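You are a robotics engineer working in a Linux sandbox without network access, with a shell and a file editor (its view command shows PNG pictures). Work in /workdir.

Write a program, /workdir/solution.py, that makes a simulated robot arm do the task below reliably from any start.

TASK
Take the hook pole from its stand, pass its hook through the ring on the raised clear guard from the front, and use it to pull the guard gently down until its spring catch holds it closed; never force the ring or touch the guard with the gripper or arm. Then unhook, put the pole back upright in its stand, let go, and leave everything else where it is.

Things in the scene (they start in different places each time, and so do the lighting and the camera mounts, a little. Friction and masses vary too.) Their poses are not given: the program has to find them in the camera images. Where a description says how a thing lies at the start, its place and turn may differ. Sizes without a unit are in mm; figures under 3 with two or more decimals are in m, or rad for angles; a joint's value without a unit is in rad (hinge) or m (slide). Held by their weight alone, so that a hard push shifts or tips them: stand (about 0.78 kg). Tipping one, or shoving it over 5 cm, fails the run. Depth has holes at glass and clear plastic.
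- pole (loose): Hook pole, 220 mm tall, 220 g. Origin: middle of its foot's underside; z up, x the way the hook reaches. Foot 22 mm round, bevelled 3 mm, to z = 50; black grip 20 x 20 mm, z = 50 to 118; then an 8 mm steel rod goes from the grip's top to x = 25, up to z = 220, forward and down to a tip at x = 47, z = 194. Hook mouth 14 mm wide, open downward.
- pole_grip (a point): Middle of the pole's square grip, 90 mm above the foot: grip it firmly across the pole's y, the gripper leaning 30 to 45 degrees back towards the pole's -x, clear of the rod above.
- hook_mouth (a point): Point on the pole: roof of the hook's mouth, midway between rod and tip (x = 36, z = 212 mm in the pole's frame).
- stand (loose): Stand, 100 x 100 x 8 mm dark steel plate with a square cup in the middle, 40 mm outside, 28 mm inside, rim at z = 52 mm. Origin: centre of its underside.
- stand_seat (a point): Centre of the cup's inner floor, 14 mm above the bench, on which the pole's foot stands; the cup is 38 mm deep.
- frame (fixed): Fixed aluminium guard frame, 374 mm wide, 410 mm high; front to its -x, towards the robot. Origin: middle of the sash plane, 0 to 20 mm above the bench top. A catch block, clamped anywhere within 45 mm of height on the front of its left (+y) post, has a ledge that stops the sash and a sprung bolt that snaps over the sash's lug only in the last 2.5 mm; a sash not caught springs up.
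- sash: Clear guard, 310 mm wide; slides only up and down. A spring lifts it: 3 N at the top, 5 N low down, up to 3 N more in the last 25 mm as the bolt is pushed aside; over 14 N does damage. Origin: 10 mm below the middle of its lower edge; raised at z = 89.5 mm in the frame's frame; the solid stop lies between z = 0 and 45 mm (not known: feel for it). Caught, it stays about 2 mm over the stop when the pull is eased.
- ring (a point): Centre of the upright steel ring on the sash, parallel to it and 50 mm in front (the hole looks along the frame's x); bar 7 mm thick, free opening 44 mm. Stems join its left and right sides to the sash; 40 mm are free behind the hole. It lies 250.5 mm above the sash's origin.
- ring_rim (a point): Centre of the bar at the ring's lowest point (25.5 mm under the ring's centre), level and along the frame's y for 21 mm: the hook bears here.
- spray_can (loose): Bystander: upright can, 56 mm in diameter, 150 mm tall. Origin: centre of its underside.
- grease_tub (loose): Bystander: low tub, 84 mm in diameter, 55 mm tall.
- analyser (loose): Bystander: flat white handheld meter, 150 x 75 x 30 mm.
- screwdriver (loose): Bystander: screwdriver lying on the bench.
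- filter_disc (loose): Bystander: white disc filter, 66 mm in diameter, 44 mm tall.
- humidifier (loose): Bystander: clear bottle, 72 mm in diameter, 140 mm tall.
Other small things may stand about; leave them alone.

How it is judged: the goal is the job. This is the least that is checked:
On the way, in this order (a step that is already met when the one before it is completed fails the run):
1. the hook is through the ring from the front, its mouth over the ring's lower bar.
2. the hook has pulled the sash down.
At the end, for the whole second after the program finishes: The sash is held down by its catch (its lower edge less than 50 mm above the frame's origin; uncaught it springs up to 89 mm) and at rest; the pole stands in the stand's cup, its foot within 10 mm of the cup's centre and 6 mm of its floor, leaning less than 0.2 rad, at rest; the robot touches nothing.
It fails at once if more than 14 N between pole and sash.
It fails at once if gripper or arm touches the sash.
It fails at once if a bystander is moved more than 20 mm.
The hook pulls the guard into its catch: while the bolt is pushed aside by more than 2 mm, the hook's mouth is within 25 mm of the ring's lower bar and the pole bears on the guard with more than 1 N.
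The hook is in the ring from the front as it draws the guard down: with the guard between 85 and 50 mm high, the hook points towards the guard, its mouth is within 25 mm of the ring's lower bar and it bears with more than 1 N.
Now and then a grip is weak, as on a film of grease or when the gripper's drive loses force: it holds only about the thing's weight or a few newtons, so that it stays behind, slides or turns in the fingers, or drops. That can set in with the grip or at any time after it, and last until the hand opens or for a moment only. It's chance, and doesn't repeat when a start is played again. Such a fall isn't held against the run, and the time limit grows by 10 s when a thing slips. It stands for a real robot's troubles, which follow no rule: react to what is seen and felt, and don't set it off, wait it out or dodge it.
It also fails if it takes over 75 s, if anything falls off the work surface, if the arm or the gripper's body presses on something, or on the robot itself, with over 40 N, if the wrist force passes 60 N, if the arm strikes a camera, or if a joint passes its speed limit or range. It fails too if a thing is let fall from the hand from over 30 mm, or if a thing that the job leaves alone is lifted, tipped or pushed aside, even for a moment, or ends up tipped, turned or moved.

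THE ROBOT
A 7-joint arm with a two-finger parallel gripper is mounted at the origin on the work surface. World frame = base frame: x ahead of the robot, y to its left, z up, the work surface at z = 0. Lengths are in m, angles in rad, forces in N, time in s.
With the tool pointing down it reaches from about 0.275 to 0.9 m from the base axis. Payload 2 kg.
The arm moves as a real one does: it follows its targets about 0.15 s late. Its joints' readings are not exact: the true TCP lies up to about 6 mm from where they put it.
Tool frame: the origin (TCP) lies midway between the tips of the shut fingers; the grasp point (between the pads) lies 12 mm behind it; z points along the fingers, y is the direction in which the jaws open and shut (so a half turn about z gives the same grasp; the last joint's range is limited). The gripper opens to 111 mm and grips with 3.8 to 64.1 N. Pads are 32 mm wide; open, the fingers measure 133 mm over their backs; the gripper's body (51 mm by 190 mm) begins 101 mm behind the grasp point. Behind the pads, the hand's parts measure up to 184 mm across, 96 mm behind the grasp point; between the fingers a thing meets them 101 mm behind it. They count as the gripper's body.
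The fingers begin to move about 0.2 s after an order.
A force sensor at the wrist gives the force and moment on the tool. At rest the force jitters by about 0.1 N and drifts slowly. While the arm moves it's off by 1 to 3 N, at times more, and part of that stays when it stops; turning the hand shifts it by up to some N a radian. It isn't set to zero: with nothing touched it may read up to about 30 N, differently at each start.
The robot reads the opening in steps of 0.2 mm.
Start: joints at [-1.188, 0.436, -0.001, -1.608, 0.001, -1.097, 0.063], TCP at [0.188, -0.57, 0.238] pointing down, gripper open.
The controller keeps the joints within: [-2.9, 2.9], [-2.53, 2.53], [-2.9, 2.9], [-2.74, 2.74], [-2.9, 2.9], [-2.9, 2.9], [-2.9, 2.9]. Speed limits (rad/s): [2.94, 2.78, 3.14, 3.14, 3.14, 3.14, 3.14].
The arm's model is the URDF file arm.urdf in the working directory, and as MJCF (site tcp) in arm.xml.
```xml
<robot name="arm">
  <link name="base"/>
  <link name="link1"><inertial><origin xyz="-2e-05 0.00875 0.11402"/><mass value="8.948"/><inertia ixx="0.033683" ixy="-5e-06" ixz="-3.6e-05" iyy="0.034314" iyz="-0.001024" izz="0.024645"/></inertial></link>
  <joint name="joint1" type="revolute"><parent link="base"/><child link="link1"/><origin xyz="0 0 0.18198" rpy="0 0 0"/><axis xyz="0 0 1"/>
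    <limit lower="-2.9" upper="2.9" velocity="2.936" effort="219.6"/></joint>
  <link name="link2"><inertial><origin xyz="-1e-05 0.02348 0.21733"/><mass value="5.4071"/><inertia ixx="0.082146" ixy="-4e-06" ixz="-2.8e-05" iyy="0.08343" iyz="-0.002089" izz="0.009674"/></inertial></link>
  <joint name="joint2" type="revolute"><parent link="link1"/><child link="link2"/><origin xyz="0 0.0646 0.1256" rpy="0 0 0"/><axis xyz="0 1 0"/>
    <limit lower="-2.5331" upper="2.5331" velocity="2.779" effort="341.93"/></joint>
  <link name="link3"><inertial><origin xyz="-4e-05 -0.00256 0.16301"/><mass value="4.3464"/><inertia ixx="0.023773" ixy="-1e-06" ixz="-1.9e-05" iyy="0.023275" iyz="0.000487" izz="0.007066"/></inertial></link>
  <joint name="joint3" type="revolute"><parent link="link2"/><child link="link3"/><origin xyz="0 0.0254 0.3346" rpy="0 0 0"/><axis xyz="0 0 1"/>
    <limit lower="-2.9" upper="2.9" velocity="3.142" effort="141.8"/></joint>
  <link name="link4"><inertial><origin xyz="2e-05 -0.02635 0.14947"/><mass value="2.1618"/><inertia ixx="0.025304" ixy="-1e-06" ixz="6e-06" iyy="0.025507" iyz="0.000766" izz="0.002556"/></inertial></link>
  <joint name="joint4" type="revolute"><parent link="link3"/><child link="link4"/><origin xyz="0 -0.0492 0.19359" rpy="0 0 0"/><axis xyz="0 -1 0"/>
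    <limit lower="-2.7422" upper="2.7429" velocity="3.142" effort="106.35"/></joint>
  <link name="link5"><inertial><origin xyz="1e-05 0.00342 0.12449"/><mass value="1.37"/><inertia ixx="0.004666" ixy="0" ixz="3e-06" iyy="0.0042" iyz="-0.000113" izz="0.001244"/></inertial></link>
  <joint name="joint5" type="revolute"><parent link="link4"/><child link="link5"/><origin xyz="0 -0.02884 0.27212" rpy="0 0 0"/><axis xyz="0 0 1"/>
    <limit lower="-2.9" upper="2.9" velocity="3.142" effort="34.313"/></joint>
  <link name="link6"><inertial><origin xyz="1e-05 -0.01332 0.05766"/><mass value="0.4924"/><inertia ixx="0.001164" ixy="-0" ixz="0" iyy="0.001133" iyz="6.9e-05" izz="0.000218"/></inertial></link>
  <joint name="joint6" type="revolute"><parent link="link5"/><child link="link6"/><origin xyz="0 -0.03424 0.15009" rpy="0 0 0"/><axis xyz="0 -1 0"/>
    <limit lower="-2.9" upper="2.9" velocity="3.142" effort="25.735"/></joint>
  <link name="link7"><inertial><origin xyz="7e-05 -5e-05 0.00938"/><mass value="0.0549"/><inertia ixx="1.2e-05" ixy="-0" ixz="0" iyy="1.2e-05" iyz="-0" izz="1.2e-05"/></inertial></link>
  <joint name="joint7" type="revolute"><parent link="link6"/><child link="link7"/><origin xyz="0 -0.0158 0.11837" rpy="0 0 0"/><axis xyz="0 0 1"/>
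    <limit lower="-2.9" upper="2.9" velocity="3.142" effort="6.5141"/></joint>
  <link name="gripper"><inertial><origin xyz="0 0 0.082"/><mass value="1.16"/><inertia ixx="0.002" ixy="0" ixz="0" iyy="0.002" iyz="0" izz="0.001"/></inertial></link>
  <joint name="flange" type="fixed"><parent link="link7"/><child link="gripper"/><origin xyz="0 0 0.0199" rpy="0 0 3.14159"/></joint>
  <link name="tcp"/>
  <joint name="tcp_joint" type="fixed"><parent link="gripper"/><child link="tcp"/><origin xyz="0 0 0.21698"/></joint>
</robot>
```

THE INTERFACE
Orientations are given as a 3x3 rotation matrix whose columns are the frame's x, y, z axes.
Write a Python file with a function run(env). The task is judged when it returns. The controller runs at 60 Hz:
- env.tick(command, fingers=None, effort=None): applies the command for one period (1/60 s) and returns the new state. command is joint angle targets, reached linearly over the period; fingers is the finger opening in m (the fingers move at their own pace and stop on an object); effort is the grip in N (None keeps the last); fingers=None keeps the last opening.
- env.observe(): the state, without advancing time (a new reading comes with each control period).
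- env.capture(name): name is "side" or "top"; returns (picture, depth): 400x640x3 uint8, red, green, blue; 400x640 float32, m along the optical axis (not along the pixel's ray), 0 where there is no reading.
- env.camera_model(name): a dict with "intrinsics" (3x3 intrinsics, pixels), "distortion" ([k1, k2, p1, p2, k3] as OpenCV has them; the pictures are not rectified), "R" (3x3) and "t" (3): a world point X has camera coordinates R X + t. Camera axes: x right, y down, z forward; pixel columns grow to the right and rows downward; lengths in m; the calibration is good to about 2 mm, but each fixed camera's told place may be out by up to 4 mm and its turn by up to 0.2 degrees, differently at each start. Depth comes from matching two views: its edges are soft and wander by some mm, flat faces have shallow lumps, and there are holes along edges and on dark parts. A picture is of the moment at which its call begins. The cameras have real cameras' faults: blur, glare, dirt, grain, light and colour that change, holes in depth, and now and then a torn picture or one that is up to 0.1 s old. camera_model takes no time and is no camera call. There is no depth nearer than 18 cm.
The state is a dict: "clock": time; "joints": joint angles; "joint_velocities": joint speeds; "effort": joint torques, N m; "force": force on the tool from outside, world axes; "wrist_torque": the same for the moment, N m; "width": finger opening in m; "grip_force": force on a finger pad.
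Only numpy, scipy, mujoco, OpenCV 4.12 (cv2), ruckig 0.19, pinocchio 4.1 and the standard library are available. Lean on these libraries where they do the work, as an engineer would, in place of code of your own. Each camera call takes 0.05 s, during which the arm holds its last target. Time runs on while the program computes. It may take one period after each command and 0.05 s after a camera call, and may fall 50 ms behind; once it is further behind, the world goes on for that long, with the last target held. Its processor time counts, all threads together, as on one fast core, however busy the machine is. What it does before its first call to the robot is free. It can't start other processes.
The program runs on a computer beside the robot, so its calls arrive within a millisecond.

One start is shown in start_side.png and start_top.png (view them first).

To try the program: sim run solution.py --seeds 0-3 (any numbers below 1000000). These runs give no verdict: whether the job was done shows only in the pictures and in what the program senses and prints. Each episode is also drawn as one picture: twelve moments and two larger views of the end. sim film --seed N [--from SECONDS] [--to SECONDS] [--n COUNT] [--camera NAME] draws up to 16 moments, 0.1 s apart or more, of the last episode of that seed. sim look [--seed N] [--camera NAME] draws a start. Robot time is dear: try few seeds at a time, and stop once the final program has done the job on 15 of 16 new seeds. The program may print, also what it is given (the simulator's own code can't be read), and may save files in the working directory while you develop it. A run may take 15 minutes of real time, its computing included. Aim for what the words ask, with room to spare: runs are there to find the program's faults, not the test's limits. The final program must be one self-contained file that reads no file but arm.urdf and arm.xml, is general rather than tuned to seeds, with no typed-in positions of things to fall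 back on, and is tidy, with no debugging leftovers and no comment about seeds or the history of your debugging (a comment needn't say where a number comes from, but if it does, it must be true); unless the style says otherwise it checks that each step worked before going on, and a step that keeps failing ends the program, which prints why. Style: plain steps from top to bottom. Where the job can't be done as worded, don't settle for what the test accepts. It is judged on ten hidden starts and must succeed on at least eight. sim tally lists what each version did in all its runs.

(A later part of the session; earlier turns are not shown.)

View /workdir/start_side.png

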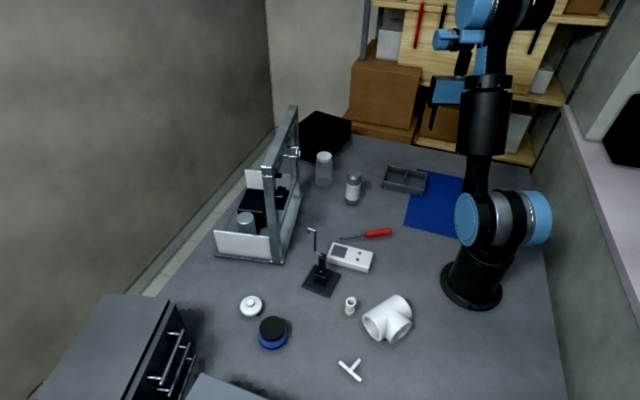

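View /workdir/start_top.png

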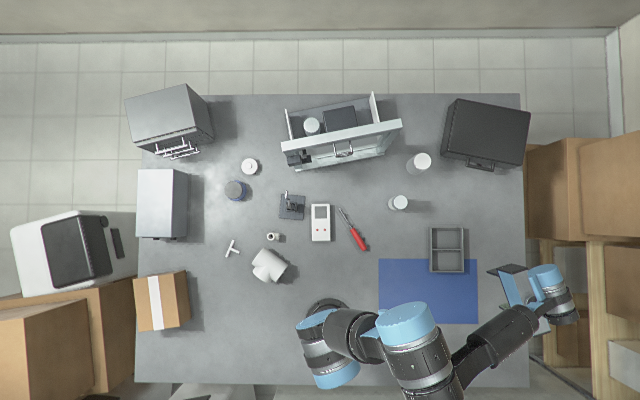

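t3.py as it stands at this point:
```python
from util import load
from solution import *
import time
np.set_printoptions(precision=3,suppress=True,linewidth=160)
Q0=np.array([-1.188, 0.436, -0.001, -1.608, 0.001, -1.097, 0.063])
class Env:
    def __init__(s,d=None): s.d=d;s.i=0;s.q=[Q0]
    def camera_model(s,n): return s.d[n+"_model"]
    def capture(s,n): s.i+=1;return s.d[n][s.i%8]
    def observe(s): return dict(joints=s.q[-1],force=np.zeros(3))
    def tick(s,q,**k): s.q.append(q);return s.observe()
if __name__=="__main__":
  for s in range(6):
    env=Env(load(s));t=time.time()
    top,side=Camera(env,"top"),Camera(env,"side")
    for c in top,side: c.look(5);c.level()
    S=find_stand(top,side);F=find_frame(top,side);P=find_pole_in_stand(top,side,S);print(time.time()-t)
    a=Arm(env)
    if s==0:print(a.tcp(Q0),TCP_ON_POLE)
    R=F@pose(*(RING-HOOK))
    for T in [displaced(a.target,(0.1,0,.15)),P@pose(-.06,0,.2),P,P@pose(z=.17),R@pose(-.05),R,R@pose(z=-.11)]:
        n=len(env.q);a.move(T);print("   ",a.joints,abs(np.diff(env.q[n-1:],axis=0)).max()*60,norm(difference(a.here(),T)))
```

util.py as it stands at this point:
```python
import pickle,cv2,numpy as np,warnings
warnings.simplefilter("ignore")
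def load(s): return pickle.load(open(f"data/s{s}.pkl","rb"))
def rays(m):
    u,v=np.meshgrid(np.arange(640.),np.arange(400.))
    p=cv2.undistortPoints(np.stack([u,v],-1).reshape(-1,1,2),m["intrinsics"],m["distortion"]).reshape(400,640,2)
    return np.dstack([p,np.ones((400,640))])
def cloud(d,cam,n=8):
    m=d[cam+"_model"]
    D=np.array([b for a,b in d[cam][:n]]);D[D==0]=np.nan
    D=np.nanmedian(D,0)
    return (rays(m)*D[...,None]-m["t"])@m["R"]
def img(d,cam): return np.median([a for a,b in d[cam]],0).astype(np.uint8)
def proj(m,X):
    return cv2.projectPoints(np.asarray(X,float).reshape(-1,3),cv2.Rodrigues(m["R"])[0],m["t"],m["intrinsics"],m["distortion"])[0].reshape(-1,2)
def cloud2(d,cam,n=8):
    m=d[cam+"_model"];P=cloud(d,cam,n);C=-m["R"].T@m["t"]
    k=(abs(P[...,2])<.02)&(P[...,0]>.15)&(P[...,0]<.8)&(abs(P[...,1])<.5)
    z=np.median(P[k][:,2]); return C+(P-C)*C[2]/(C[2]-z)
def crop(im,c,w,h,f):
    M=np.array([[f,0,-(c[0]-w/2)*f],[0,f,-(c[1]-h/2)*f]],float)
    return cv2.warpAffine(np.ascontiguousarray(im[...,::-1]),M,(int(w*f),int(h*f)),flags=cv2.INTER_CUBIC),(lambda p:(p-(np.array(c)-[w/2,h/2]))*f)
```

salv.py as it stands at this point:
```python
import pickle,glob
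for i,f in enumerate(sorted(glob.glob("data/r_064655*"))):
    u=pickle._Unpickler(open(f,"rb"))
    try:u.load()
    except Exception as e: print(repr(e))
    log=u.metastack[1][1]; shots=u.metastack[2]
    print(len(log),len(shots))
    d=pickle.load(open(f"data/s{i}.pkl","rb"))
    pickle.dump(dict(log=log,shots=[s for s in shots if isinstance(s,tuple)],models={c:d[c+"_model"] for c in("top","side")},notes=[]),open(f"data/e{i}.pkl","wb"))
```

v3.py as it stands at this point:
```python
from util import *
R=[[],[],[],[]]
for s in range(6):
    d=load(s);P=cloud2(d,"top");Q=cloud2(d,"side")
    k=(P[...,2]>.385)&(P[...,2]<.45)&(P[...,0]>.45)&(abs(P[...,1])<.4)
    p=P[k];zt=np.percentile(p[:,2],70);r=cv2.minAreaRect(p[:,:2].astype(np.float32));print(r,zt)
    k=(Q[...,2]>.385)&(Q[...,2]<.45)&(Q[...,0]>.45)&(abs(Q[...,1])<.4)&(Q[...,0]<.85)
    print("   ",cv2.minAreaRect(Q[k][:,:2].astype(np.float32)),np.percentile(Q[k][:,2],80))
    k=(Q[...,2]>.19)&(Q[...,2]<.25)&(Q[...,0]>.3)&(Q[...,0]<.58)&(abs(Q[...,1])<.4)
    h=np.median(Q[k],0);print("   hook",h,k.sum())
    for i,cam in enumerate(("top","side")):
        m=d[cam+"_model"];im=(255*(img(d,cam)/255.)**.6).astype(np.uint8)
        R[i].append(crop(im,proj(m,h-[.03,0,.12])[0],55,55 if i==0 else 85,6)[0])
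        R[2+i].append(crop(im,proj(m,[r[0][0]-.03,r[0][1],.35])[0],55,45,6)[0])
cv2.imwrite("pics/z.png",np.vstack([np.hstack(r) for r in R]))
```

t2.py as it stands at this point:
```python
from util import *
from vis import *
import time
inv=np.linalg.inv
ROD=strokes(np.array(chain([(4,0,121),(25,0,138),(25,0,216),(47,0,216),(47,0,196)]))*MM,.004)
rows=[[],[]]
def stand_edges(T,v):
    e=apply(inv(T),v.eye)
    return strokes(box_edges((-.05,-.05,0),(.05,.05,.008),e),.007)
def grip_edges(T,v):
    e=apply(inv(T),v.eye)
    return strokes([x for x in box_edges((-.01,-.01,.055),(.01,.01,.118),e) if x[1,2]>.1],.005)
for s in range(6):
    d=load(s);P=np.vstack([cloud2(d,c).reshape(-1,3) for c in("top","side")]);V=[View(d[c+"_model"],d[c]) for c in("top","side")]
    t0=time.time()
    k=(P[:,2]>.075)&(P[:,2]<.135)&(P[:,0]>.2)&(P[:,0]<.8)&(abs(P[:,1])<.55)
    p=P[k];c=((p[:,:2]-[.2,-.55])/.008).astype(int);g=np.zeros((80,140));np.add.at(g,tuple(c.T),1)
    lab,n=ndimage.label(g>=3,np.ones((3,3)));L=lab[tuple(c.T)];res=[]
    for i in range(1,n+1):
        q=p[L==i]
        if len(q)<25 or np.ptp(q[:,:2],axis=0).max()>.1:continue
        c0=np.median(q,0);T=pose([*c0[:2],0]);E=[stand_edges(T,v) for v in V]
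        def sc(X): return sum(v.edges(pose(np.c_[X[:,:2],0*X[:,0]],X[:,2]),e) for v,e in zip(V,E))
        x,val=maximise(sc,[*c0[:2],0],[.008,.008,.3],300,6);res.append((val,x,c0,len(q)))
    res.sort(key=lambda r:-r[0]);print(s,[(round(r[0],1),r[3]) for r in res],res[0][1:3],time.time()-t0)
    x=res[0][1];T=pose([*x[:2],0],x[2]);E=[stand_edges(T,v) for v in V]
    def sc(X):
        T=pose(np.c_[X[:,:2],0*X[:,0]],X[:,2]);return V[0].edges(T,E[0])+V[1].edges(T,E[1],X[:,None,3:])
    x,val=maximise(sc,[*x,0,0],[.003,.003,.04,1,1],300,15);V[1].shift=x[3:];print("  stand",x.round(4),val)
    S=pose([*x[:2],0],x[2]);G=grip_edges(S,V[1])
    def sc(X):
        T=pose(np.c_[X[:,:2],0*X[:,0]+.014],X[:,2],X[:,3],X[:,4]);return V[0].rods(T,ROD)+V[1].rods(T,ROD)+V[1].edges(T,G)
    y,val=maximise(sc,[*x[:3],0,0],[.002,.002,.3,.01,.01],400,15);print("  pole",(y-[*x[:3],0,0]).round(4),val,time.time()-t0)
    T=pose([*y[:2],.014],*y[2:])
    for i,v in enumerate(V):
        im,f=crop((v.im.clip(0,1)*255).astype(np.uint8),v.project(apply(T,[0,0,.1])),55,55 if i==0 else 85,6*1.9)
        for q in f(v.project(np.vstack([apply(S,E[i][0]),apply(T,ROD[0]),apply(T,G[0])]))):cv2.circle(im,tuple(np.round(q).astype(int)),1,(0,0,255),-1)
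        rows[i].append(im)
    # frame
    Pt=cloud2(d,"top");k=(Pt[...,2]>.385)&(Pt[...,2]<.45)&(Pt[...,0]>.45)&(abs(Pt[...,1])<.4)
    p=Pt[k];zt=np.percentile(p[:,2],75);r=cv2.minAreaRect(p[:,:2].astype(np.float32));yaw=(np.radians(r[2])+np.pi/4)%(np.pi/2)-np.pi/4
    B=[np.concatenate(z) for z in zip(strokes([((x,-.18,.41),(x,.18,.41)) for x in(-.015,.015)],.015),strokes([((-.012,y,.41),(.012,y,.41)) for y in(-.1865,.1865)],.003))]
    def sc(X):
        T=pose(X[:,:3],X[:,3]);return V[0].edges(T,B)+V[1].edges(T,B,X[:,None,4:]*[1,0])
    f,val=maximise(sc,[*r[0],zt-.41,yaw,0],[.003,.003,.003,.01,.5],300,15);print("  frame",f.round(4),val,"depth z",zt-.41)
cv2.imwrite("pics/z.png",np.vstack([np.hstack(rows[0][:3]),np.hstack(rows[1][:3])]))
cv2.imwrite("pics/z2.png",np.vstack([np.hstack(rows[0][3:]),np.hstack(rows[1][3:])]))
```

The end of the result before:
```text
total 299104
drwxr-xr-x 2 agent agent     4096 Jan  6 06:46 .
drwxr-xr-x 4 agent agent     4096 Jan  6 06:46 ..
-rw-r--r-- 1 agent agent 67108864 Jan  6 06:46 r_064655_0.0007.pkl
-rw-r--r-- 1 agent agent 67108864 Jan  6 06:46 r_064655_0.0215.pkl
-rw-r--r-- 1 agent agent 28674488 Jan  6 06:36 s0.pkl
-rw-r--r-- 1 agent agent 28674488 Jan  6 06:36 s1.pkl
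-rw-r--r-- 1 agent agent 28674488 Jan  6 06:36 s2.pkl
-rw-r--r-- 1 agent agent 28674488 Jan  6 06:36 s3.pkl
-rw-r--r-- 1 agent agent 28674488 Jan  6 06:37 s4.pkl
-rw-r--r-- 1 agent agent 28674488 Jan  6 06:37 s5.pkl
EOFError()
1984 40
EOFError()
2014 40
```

```bash
cd /workdir; rm data/r_*; cat > plot.py <<'E'
import numpy as np,cv2,pickle,sys
def plot(x,ys,w=1800,h=330,title="",xs=None):
    im=np.full((h,w,3),255,np.uint8);ys=np.array(ys);lo,hi=ys.min(),ys.max()+1e-9
    X=lambda v:(50+(v-x.min())/np.ptp(x)*(w-60));Y=lambda v:h-20-(v-lo)/(hi-lo)*(h-35)
    def ticks(a,b,n):
        s=min((k*10.**e for e in range(-4,3) for k in(1,2,5) if (b-a)/(k*10.**e)<=n));return np.arange(np.ceil(a/s)*s,b,s)
    for v in ticks(lo,hi,16):cv2.line(im,(50,int(Y(v))),(w,int(Y(v))),(220,)*3);cv2.putText(im,"%g"%round(v,4),(0,int(Y(v))+4),0,.4,(0,0,0))
    for v in ticks(x.min(),x.max(),40):cv2.line(im,(int(X(v)),0),(int(X(v)),h-20),(220,)*3);cv2.putText(im,"%g"%round(v,4),(int(X(v))-8,h-5),0,.4,(0,0,0))
    for y,c in zip(ys,[(0,0,255),(0,160,0),(255,0,0),(0,0,0)]):cv2.polylines(im,[np.c_[X(x),Y(y)].astype(np.int32)],False,c,1,cv2.LINE_AA)
    cv2.putText(im,title,(60,14),0,.5,(0,0,0));return im
E
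cat > v4.py <<'E'
from plot import *
from t3 import *
a=Arm(Env());out=[]
for i in range(2):
    d=pickle.load(open(f"data/e{i}.pkl","rb"));L=d["log"];t=np.array([s["clock"] for q,s in L]);f=np.array([s["force"] for q,s in L]);f-=f[0]
    m=np.array([s["wrist_torque"] for q,s in L]);m-=m[0]
    p=np.array([a.forward(s["joints"])[:3,3] for q,s in L]);pc=np.array([a.forward(q)[:3,3] for q,s in L])
    out+=[plot(t,f.T,title="force"),plot(t,m.T,h=200,title="moment")]
    k=t>15;out+=[plot(t[k],1e3*(pc-p)[k].T,h=200,title="lag")]
    j=np.argmax(f[:,2]);print(np.c_[t,1e3*pc[:,2],1e3*p[:,2],f][j-70:j+20:3]);print([round(s["grip_force"],1) for q,s in L[::100]])
cv2.imwrite("pics/z.png",np.vstack(out))
E
python3 v4.py
cat > v5.py <<'E'
from util import *
from t3 import *
a=Arm(Env());rows=[]
for i in range(2):
    d=pickle.load(open(f"data/e{i}.pkl","rb"));S=d["shots"][10:];r=[[],[]]
    for j in range(0,len(S),3):
        n,st,(im,dp)=S[j];T=a.forward(st["joints"]);m=d["models"][n]
        c,f=crop(im,proj(m,apply(T,[0,0,.11]))[0],76,60 if n=="top" else 90,5)
        r[n=="side"].append(c)
    rows+=[np.hstack(x) for x in r]
cv2.imwrite("pics/z2.png",np.vstack(rows))
E
python3 v5.py
```

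View /workdir/pics/z.png

View /workdir/pics/z2.png

```text
[[33.283 40.898 41.771 -0.478  0.378  1.614]
 [33.333 40.548 41.436 -0.598  0.071  1.674]
 [33.383 40.198 41.112 -0.744  0.138  1.661]
 [33.433 39.848 40.77  -0.582 -0.023  2.02 ]
 [33.483 39.498 40.428 -0.593  0.381  1.688]
 [33.533 39.148 40.084 -0.824 -0.099  1.824]
 [33.583 38.798 39.832 -0.676  0.14   4.132]
 [33.633 38.448 39.725 -0.592  0.349  5.178]
 [33.683 38.098 39.586 -0.725  0.4    7.01 ]
 [33.733 37.982 39.442 -1.062  0.721  8.333]
 [33.783 37.982 39.352 -1.003  0.682  9.618]
 [33.833 37.982 39.25  -1.005  0.959 10.335]
 [33.883 37.982 39.235 -1.409  0.908 10.62 ]
 [33.933 37.982 39.204 -1.339  1.13  10.379]
 [33.983 37.982 39.203 -1.382  1.089 10.523]
 [34.033 37.982 39.197 -1.665  1.039 10.424]
 [34.083 37.982 39.212 -1.316  1.008 10.443]
 [34.133 37.982 39.205 -1.554  0.937 10.313]
 [34.183 37.982 39.2   -1.532  1.096 10.312]
 [34.533 38.021 39.179 -1.473  0.894 10.643]
 [34.583 38.42  39.182 -1.311  0.891 10.474]
 [34.633 38.92  39.179 -1.403  1.    10.594]
 [34.683 39.42  39.186 -1.2    1.16  10.635]
 [34.733 39.92  39.156 -0.373  1.276 12.606]
 [34.783 40.42  39.175 -0.101  1.385 12.129]
 [34.833 40.92  39.286 -0.265  1.172 10.537]
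 [34.883 41.42  39.462 -0.349  1.015  8.202]
 [34.933 41.92  39.644  0.091  0.542  5.604]
 [34.983 42.42  39.839  0.288 -0.079  3.364]
 [35.033 42.92  40.072  0.638 -0.019  1.053]]
[0.0, 0.0, 0.0, 9.9, 44.8, 44.8, 44.8, 44.8, 44.8, 44.8, 44.8, 44.8, 44.8, 44.8, 44.8, 44.8, 44.8, 44.8, 44.8, 44.8]
[[33.742 34.332 35.14  -0.631  0.955  2.358]
 [33.792 33.982 34.822 -0.299  0.815  2.388]
 [33.842 33.632 34.495 -0.541  1.073  2.476]
 [33.892 33.282 34.155 -0.567  0.701  2.43 ]
 [33.942 32.932 33.828 -0.717  0.848  2.256]
 [33.992 32.582 33.665 -0.529  0.669  4.829]
 [34.042 32.232 33.548 -1.335  0.927  5.823]
 [34.092 31.882 33.424 -1.657  1.152  7.529]
 [34.142 31.649 33.323 -1.728  1.354  8.778]
 [34.192 31.649 33.22  -2.007  1.35  10.084]
 [34.242 31.649 33.168 -1.996  1.274 10.893]
 [34.292 31.649 33.149 -1.936  1.325 11.024]
 [34.342 31.649 33.135 -2.119  1.324 10.97 ]
 [34.392 31.649 33.128 -2.041  1.258 10.897]
 [34.442 31.649 33.141 -2.03   1.214 11.021]
 [34.492 31.649 33.129 -2.133  1.183 10.874]
 [34.542 31.649 33.139 -1.988  1.249 10.939]
 [34.592 31.649 33.117 -1.938  1.154 10.916]
 [34.942 31.654 33.139 -2.056  1.11  10.849]
 [34.992 31.922 33.138 -2.025  1.085 10.837]
 [35.042 32.42  33.135 -1.952  1.222 10.806]
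 [35.092 32.92  33.12  -2.063  1.14  10.832]
 [35.142 33.42  33.108 -1.873  1.678 11.   ]
 [35.192 33.92  33.115 -1.435  2.258 12.856]
 [35.242 34.42  33.089 -1.41   2.633 12.67 ]
 [35.292 34.92  33.182 -1.214  2.607 10.895]
 [35.342 35.42  33.347 -0.468  1.883  9.001]
 [35.392 35.92  33.541  0.356  1.612  6.699]
 [35.442 36.42  33.722  0.983  1.373  5.036]
 [35.492 36.92  33.864  0.93   0.633  3.267]]
[0.0, 0.0, 0.0, 10.0, 44.9, 44.9, 44.9, 44.9, 44.9, 44.9, 44.9, 44.9, 44.9, 44.9, 44.9, 44.9, 44.9, 44.9, 44.9, 45.0, 44.9]
Traceback (most recent call last):
  File "/workdir/v5.py", line 11, in <module>
    cv2.imwrite("pics/z2.png",np.vstack(rows))
                              ~~~~~~~~~^^^^^^
ValueError: all the input array dimensions except for the concatenation axis must match exactly, but along dimension 1, the array at index 0 has size 1900 and the array at index 1 has size 1520
```

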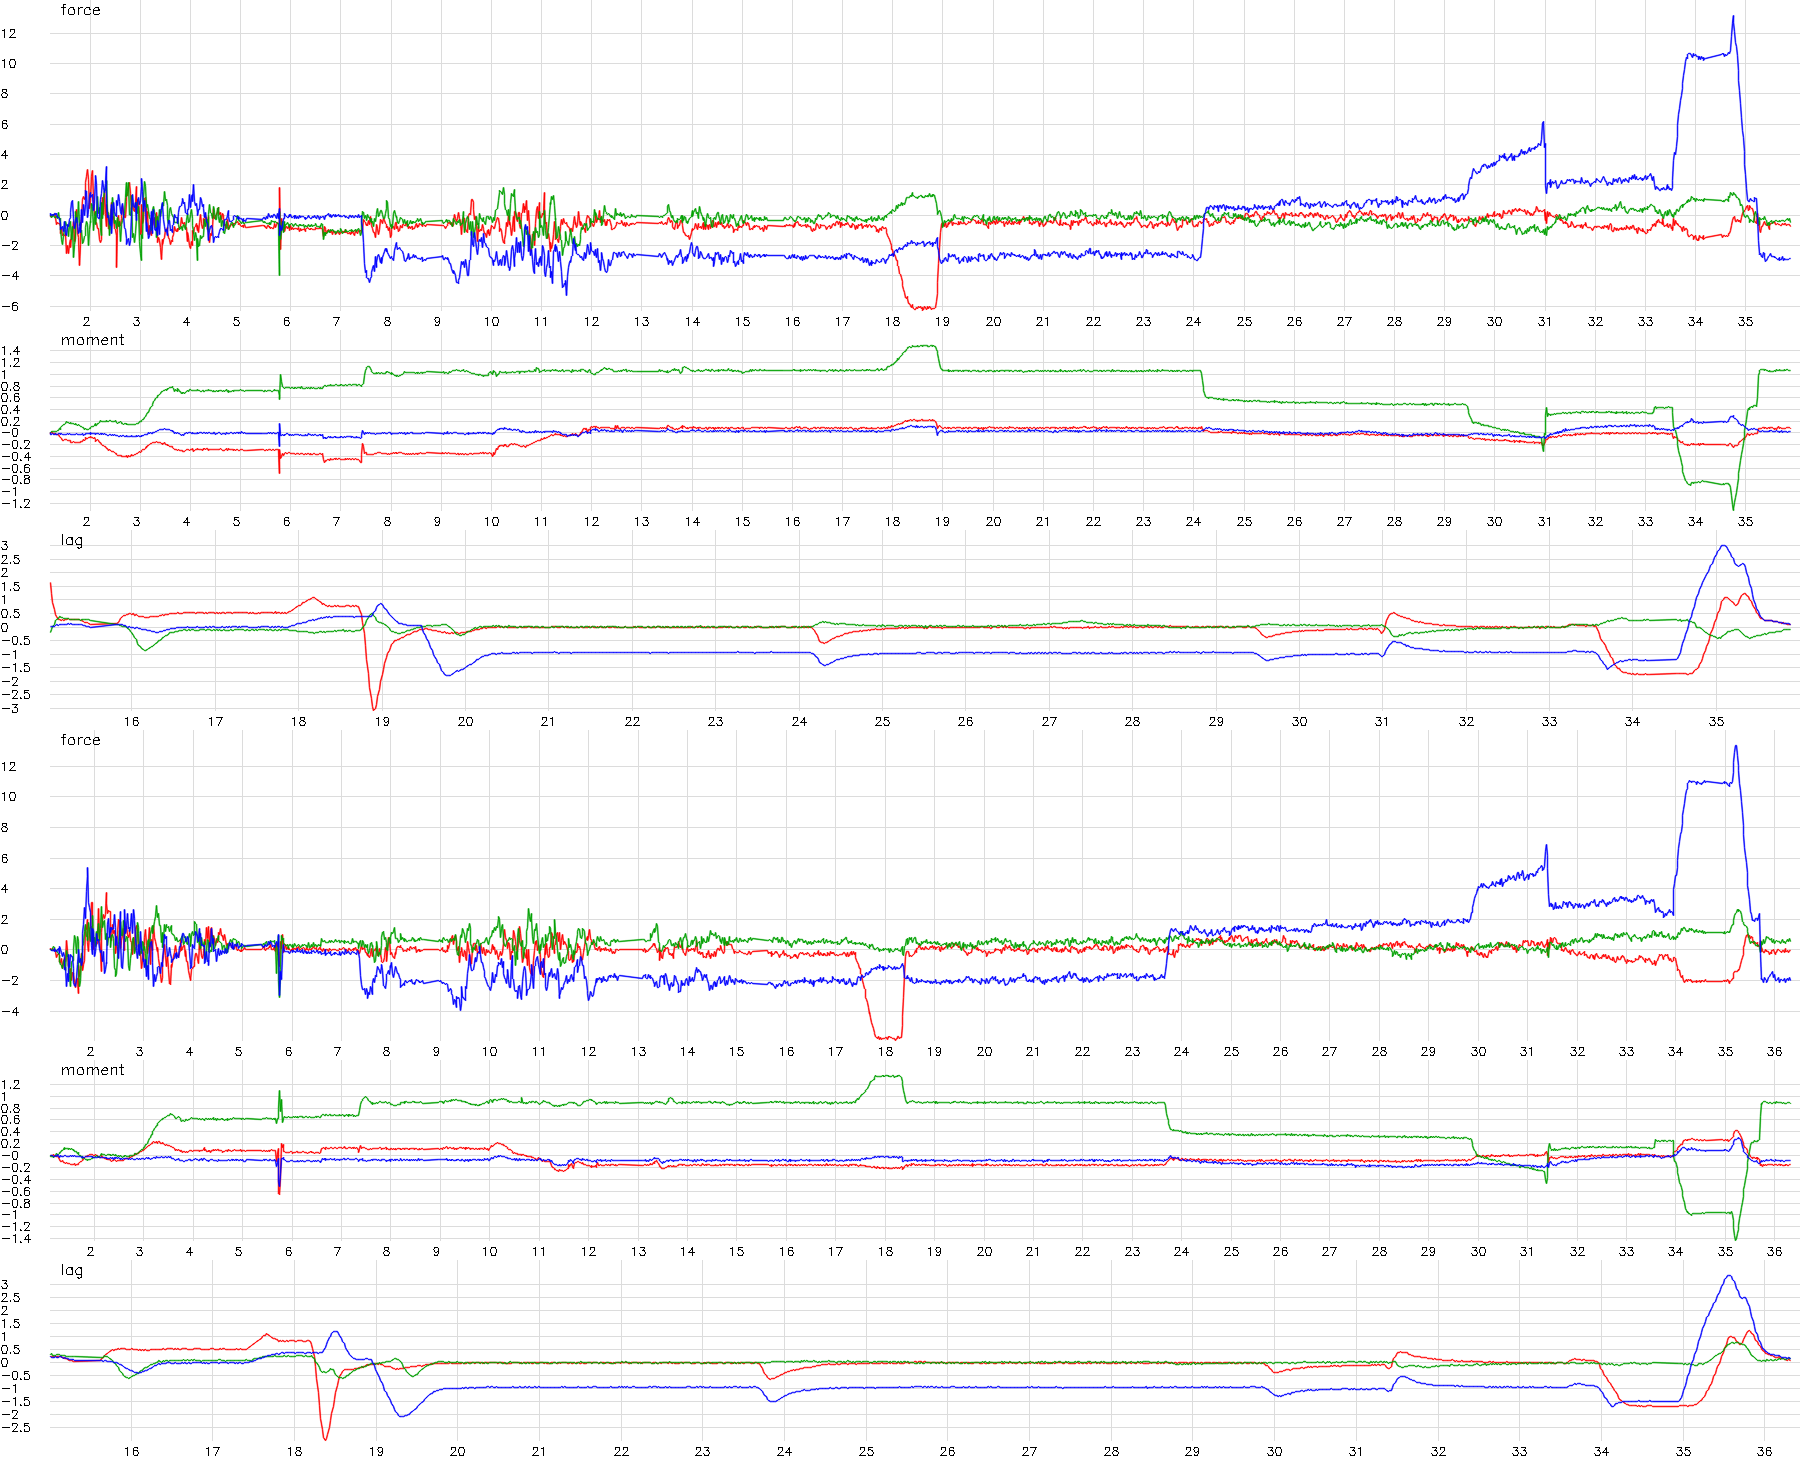

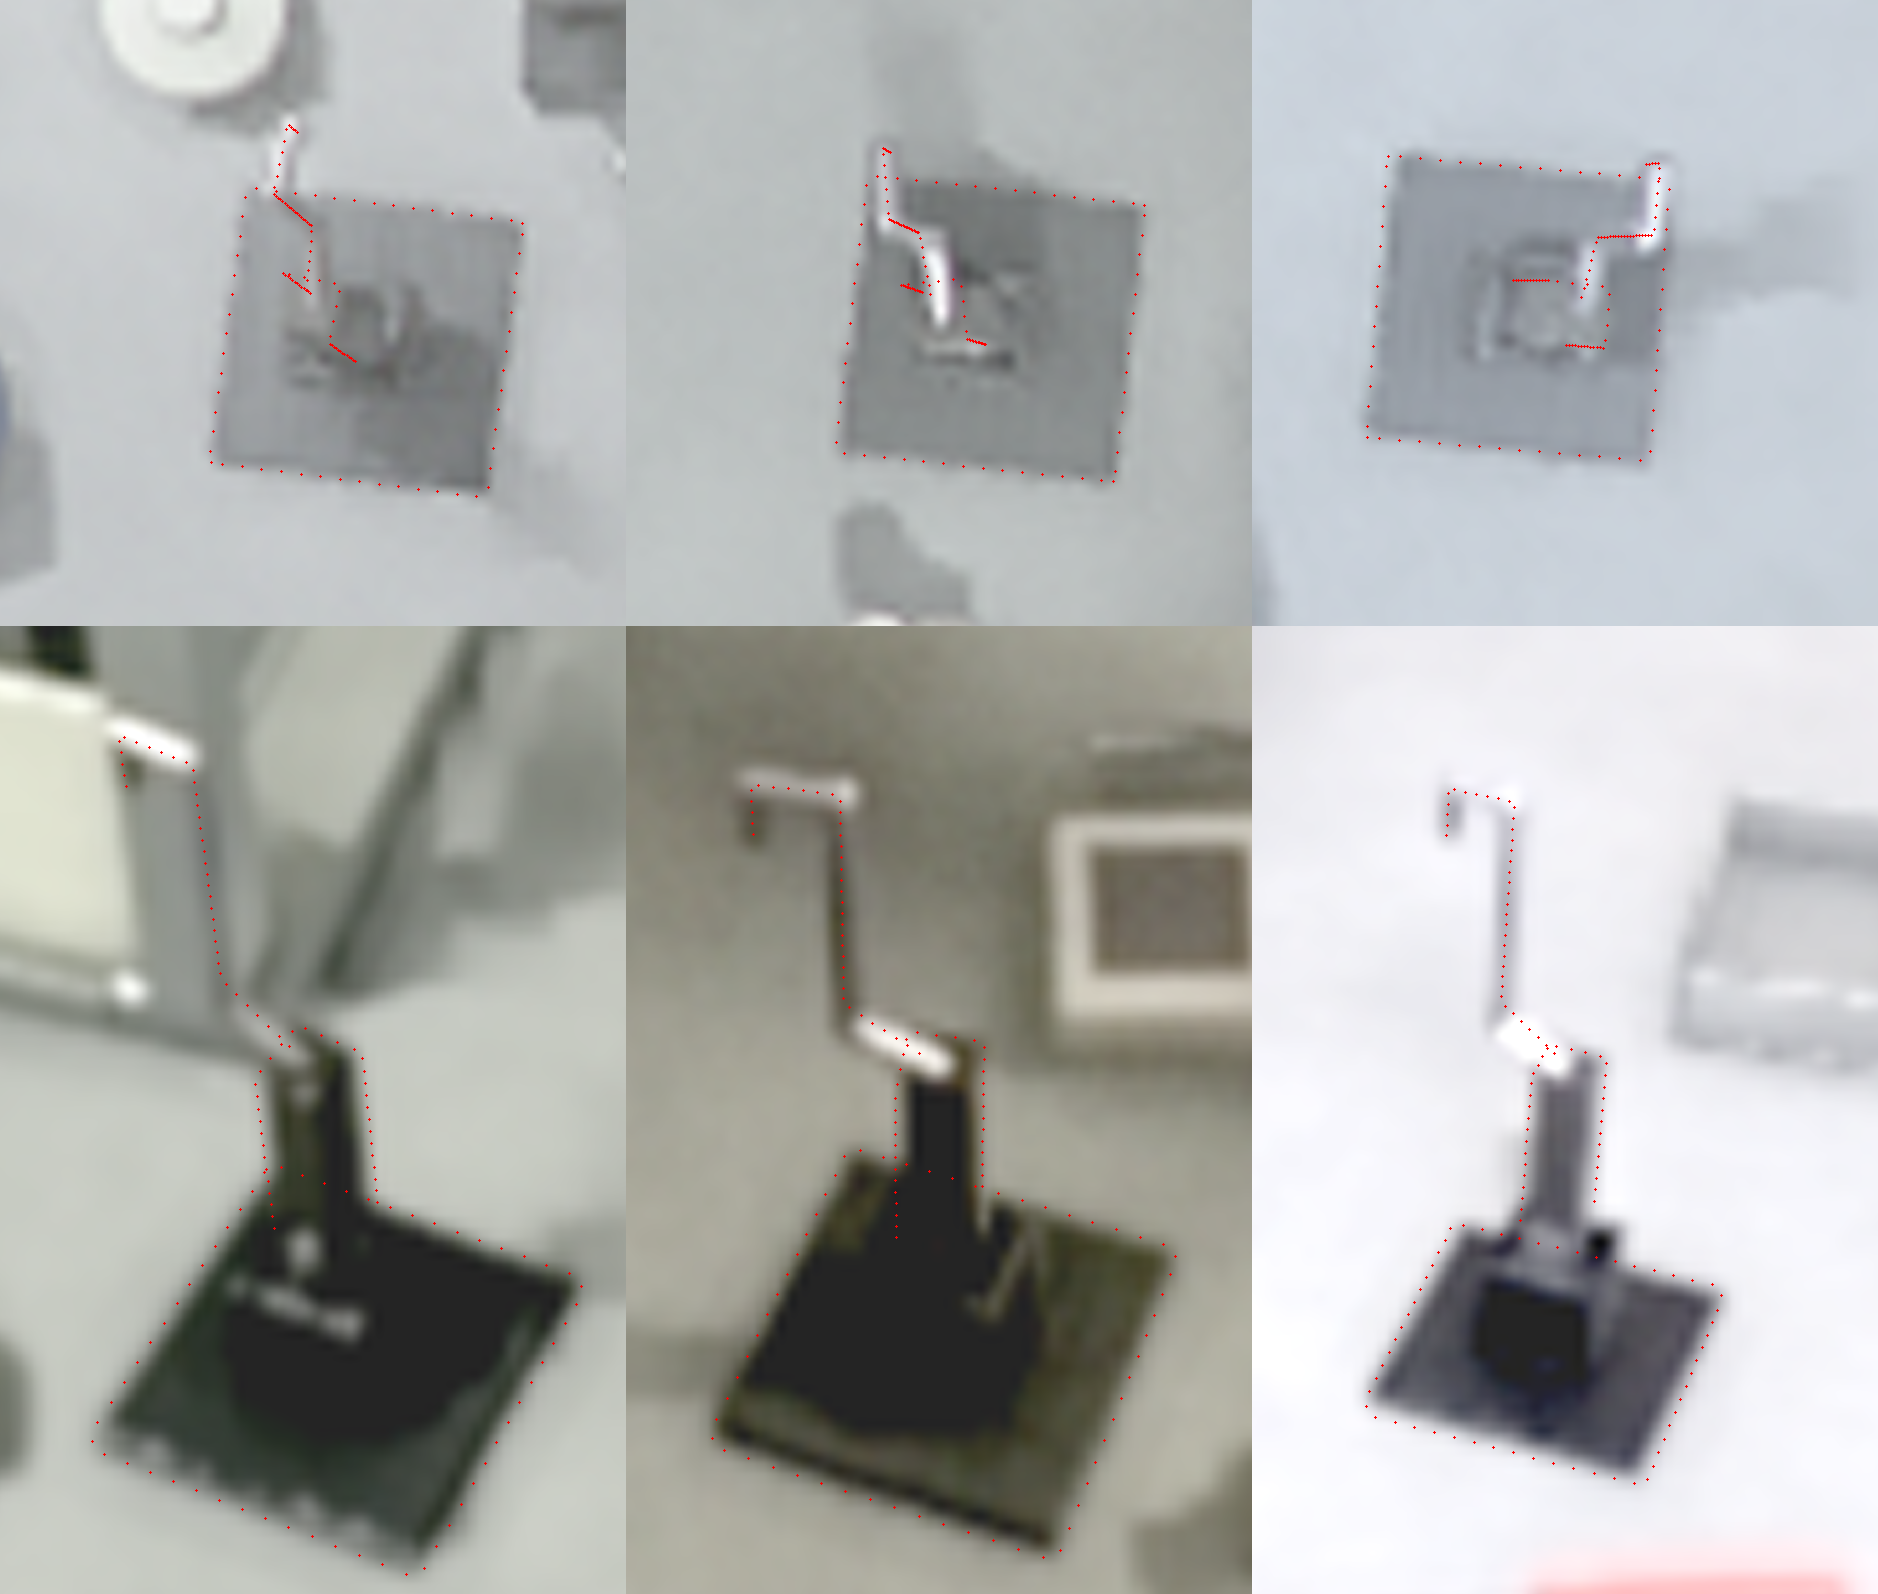

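```bash
cd /workdir; sed -i 's/range(0,len(S),3)/range(0,24,3)/; s/76,60 if n=="top" else 90,5/76,45 if n=="top" else 80,6/' v5.py; python3 v5.py
```

View /workdir/pics/z2.png

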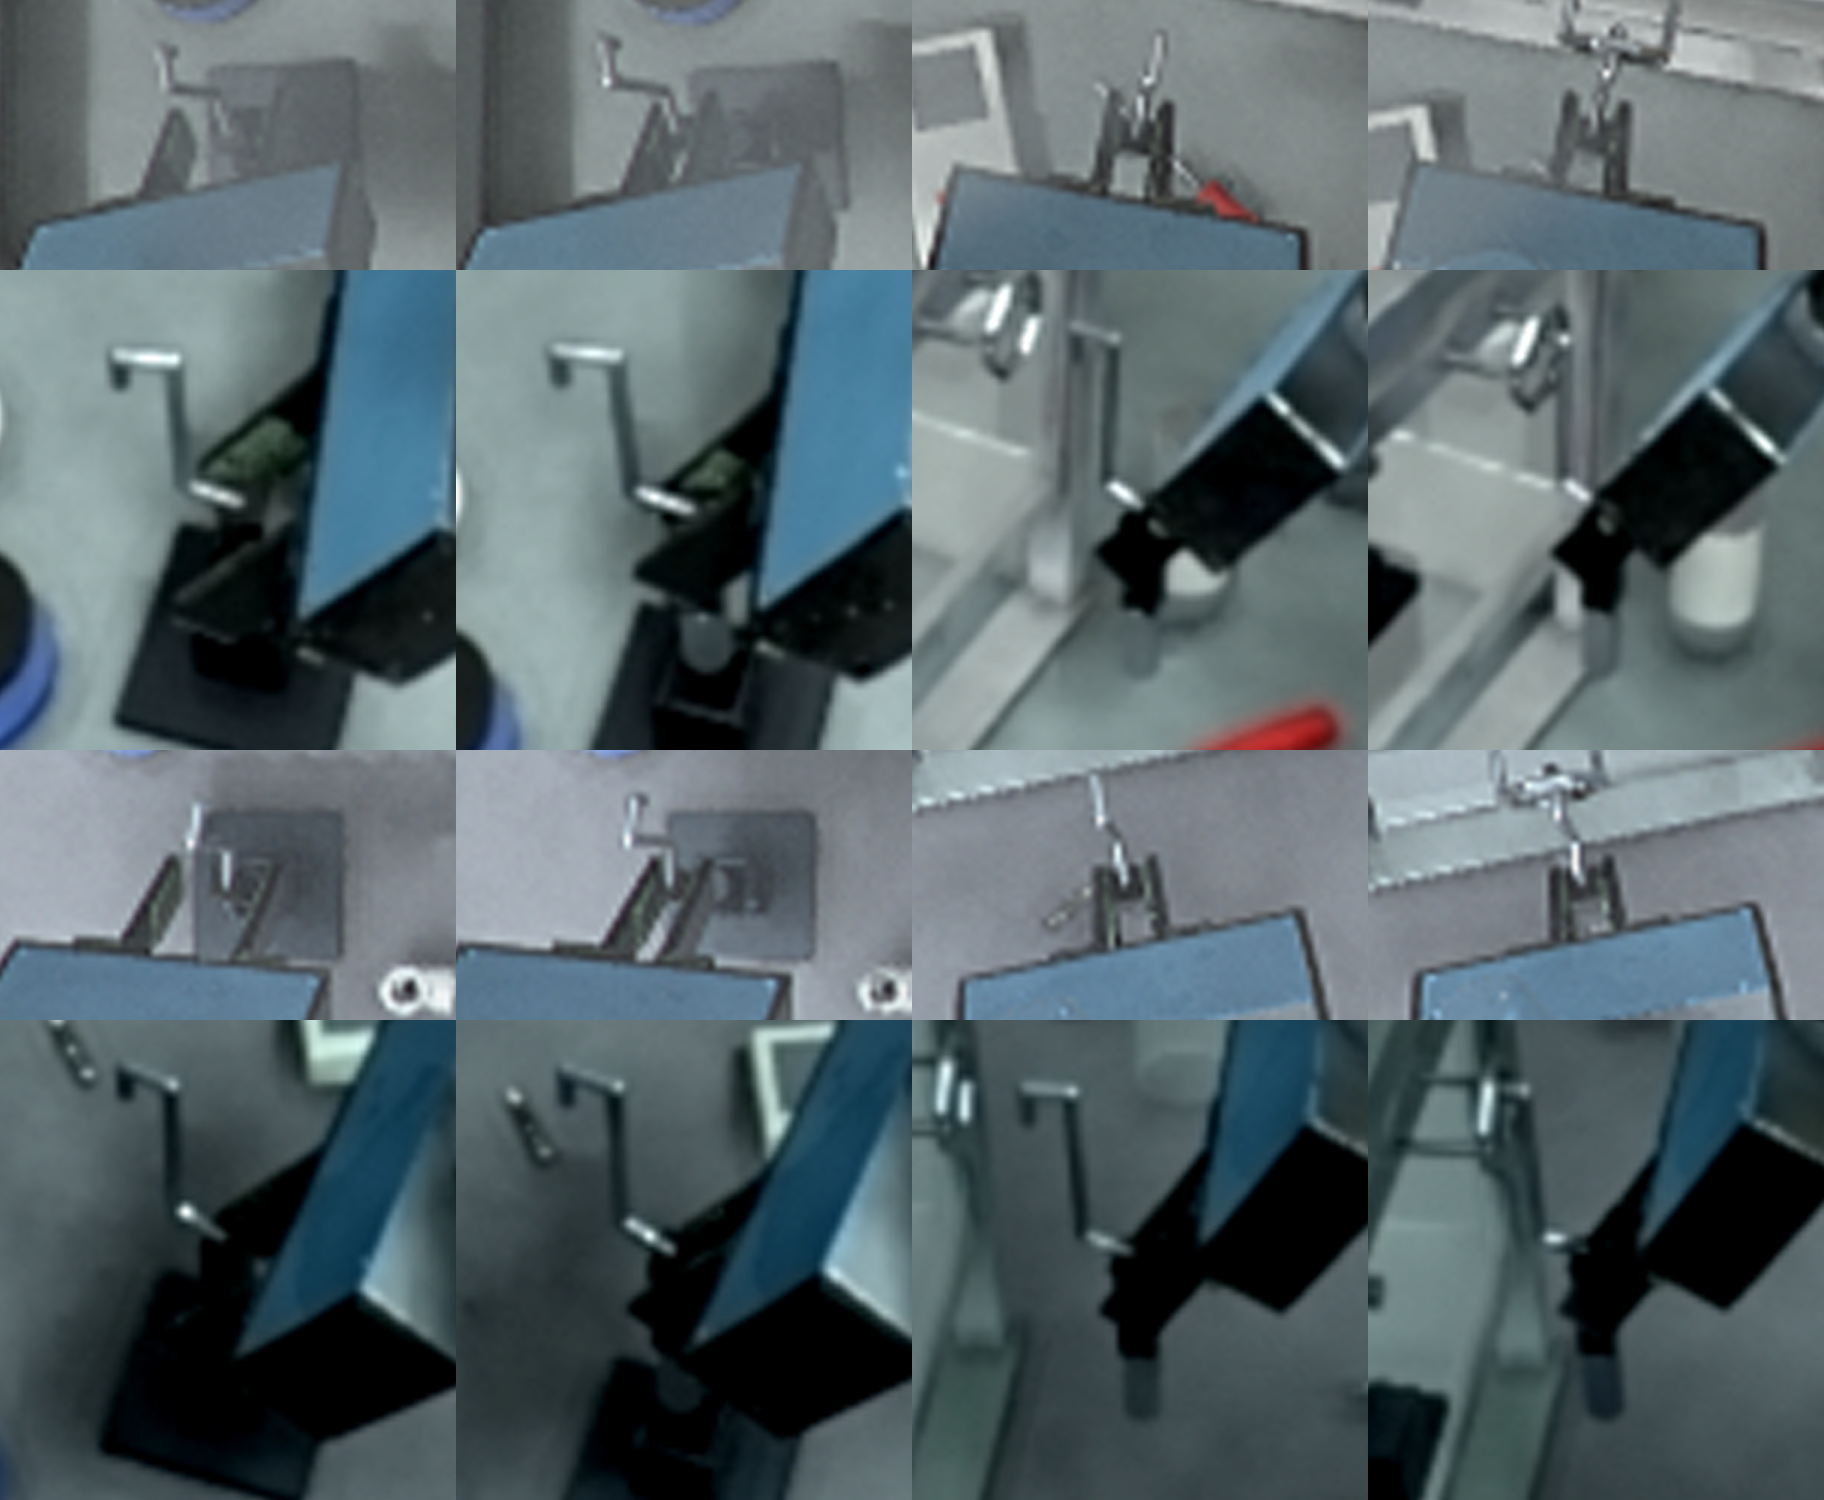

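```bash
cd /workdir; cat > rep.py <<'E'
from t3 import *
from util import crop
import pickle
class Replay(Env):
    def __init__(s,f):
        s.r=pickle.load(open(f,"rb"));s.i=0;s.q=[Q0]
    def camera_model(s,n): return s.r["models"][n]
    def capture(s,n):
        m,st,r=s.r["shots"][s.i];assert m==n;s.i+=1;s.st=st
        if isinstance(r[0],bytes): r=(cv2.imdecode(np.frombuffer(r[0],np.uint8),1),cv2.imdecode(np.frombuffer(r[1],np.uint8),-1).astype(np.float32)/1e4)
        return r
def show(cam,c,pts,w=100,h=100,f=4.5):
    im,g=crop((cam.picture.clip(0,1)*255).astype(np.uint8),cam.project(c),w,h,f)
    for q in g(cam.project(pts)):cv2.circle(im,tuple(np.round(q).astype(int)),1,(0,0,255),-1)
    return im
E
cat > t5.py <<'E'
from rep import *
rows=[]
for i in range(2):
    env=Replay(f"data/e{i}.pkl");top,side=Camera(env,"top"),Camera(env,"side");a=Arm(env)
    for c in top,side: c.look(5);c.level()
    S=find_stand(top,side);r=[[],[]]
    for j in range(4):
        top.look();side.look();T=a.tcp(env.st["joints"])
        L=lambda *s:strokes(s,8)
        def sc(x,y,z,l):
            U=pose(x,y,z)@T;V=U@pose(z=-l);t=0
            for c in top,side:
                t=t+c.edge_score(U,L(((-25.5,-95,-113),(-25.5,95,-113)),((25.5,-95,-113),(25.5,95,-113))) [24:] ) +c.edge_score(V,L(((25.5,-95,-113),(25.5,95,-113))))+c.edge_score(U,L(*[((25.5,y,-113),(25.5,y,-175)) for y in(-95,95)]))
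            return t+side.edge_score(U,L(((-25.5,-95,-113),(25.5,-95,-113)),((-25.5,-95,-113),(-25.5,-95,-175))))
        v,q=best_fit(sc,(0,0,0,.075),(.012,.012,.012,.03),40);print(v*1e3,q)
        U=pose(*v[:3])@T
        for k,c in enumerate((top,side)):
            r[k].append(show(c,apply(U,[0,0,-.13]),apply(U,strokes(outline((-25.5,-95,-113-v[3]*1e3),(25.5,95,-113),c.eye_in(U)),6)[:,0]),100,75 if k==0 else 120))
    rows+=[np.hstack(x) for x in r]
cv2.imwrite("pics/z.png",np.vstack(rows))
E
python3 t5.py
```

View /workdir/pics/z.png

```text
stand 0.45594996035446056 0.40142119399355386 0.06383322995229011 [np.float64(2.334702475879336), np.float64(0.5627014076422352)] 73.63324794888436
[-1.791 -1.278 11.559 95.006] 91.60099037548945
[-1.676 -1.88  10.113 96.271] 98.23751307825582
[ 1.411  2.087  5.018 95.983] 69.69681430345139
[-4.569  2.018 11.964 95.06 ] 67.12750159534106
stand 0.41803599857568013 0.34055125975289136 -0.026672838857197054 [np.float64(-0.032544435848544495), np.float64(-2.3416837902665346)] 71.88972518866643
[-5.641  6.26   8.901 94.583] 87.277543857411
[-5.083  5.821  7.098 95.389] 97.83344579917191
[-5.056  4.737  4.913 96.576] 70.79727710401221
[ -5.522   6.433   6.439 103.707] 71.6654374999982
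```

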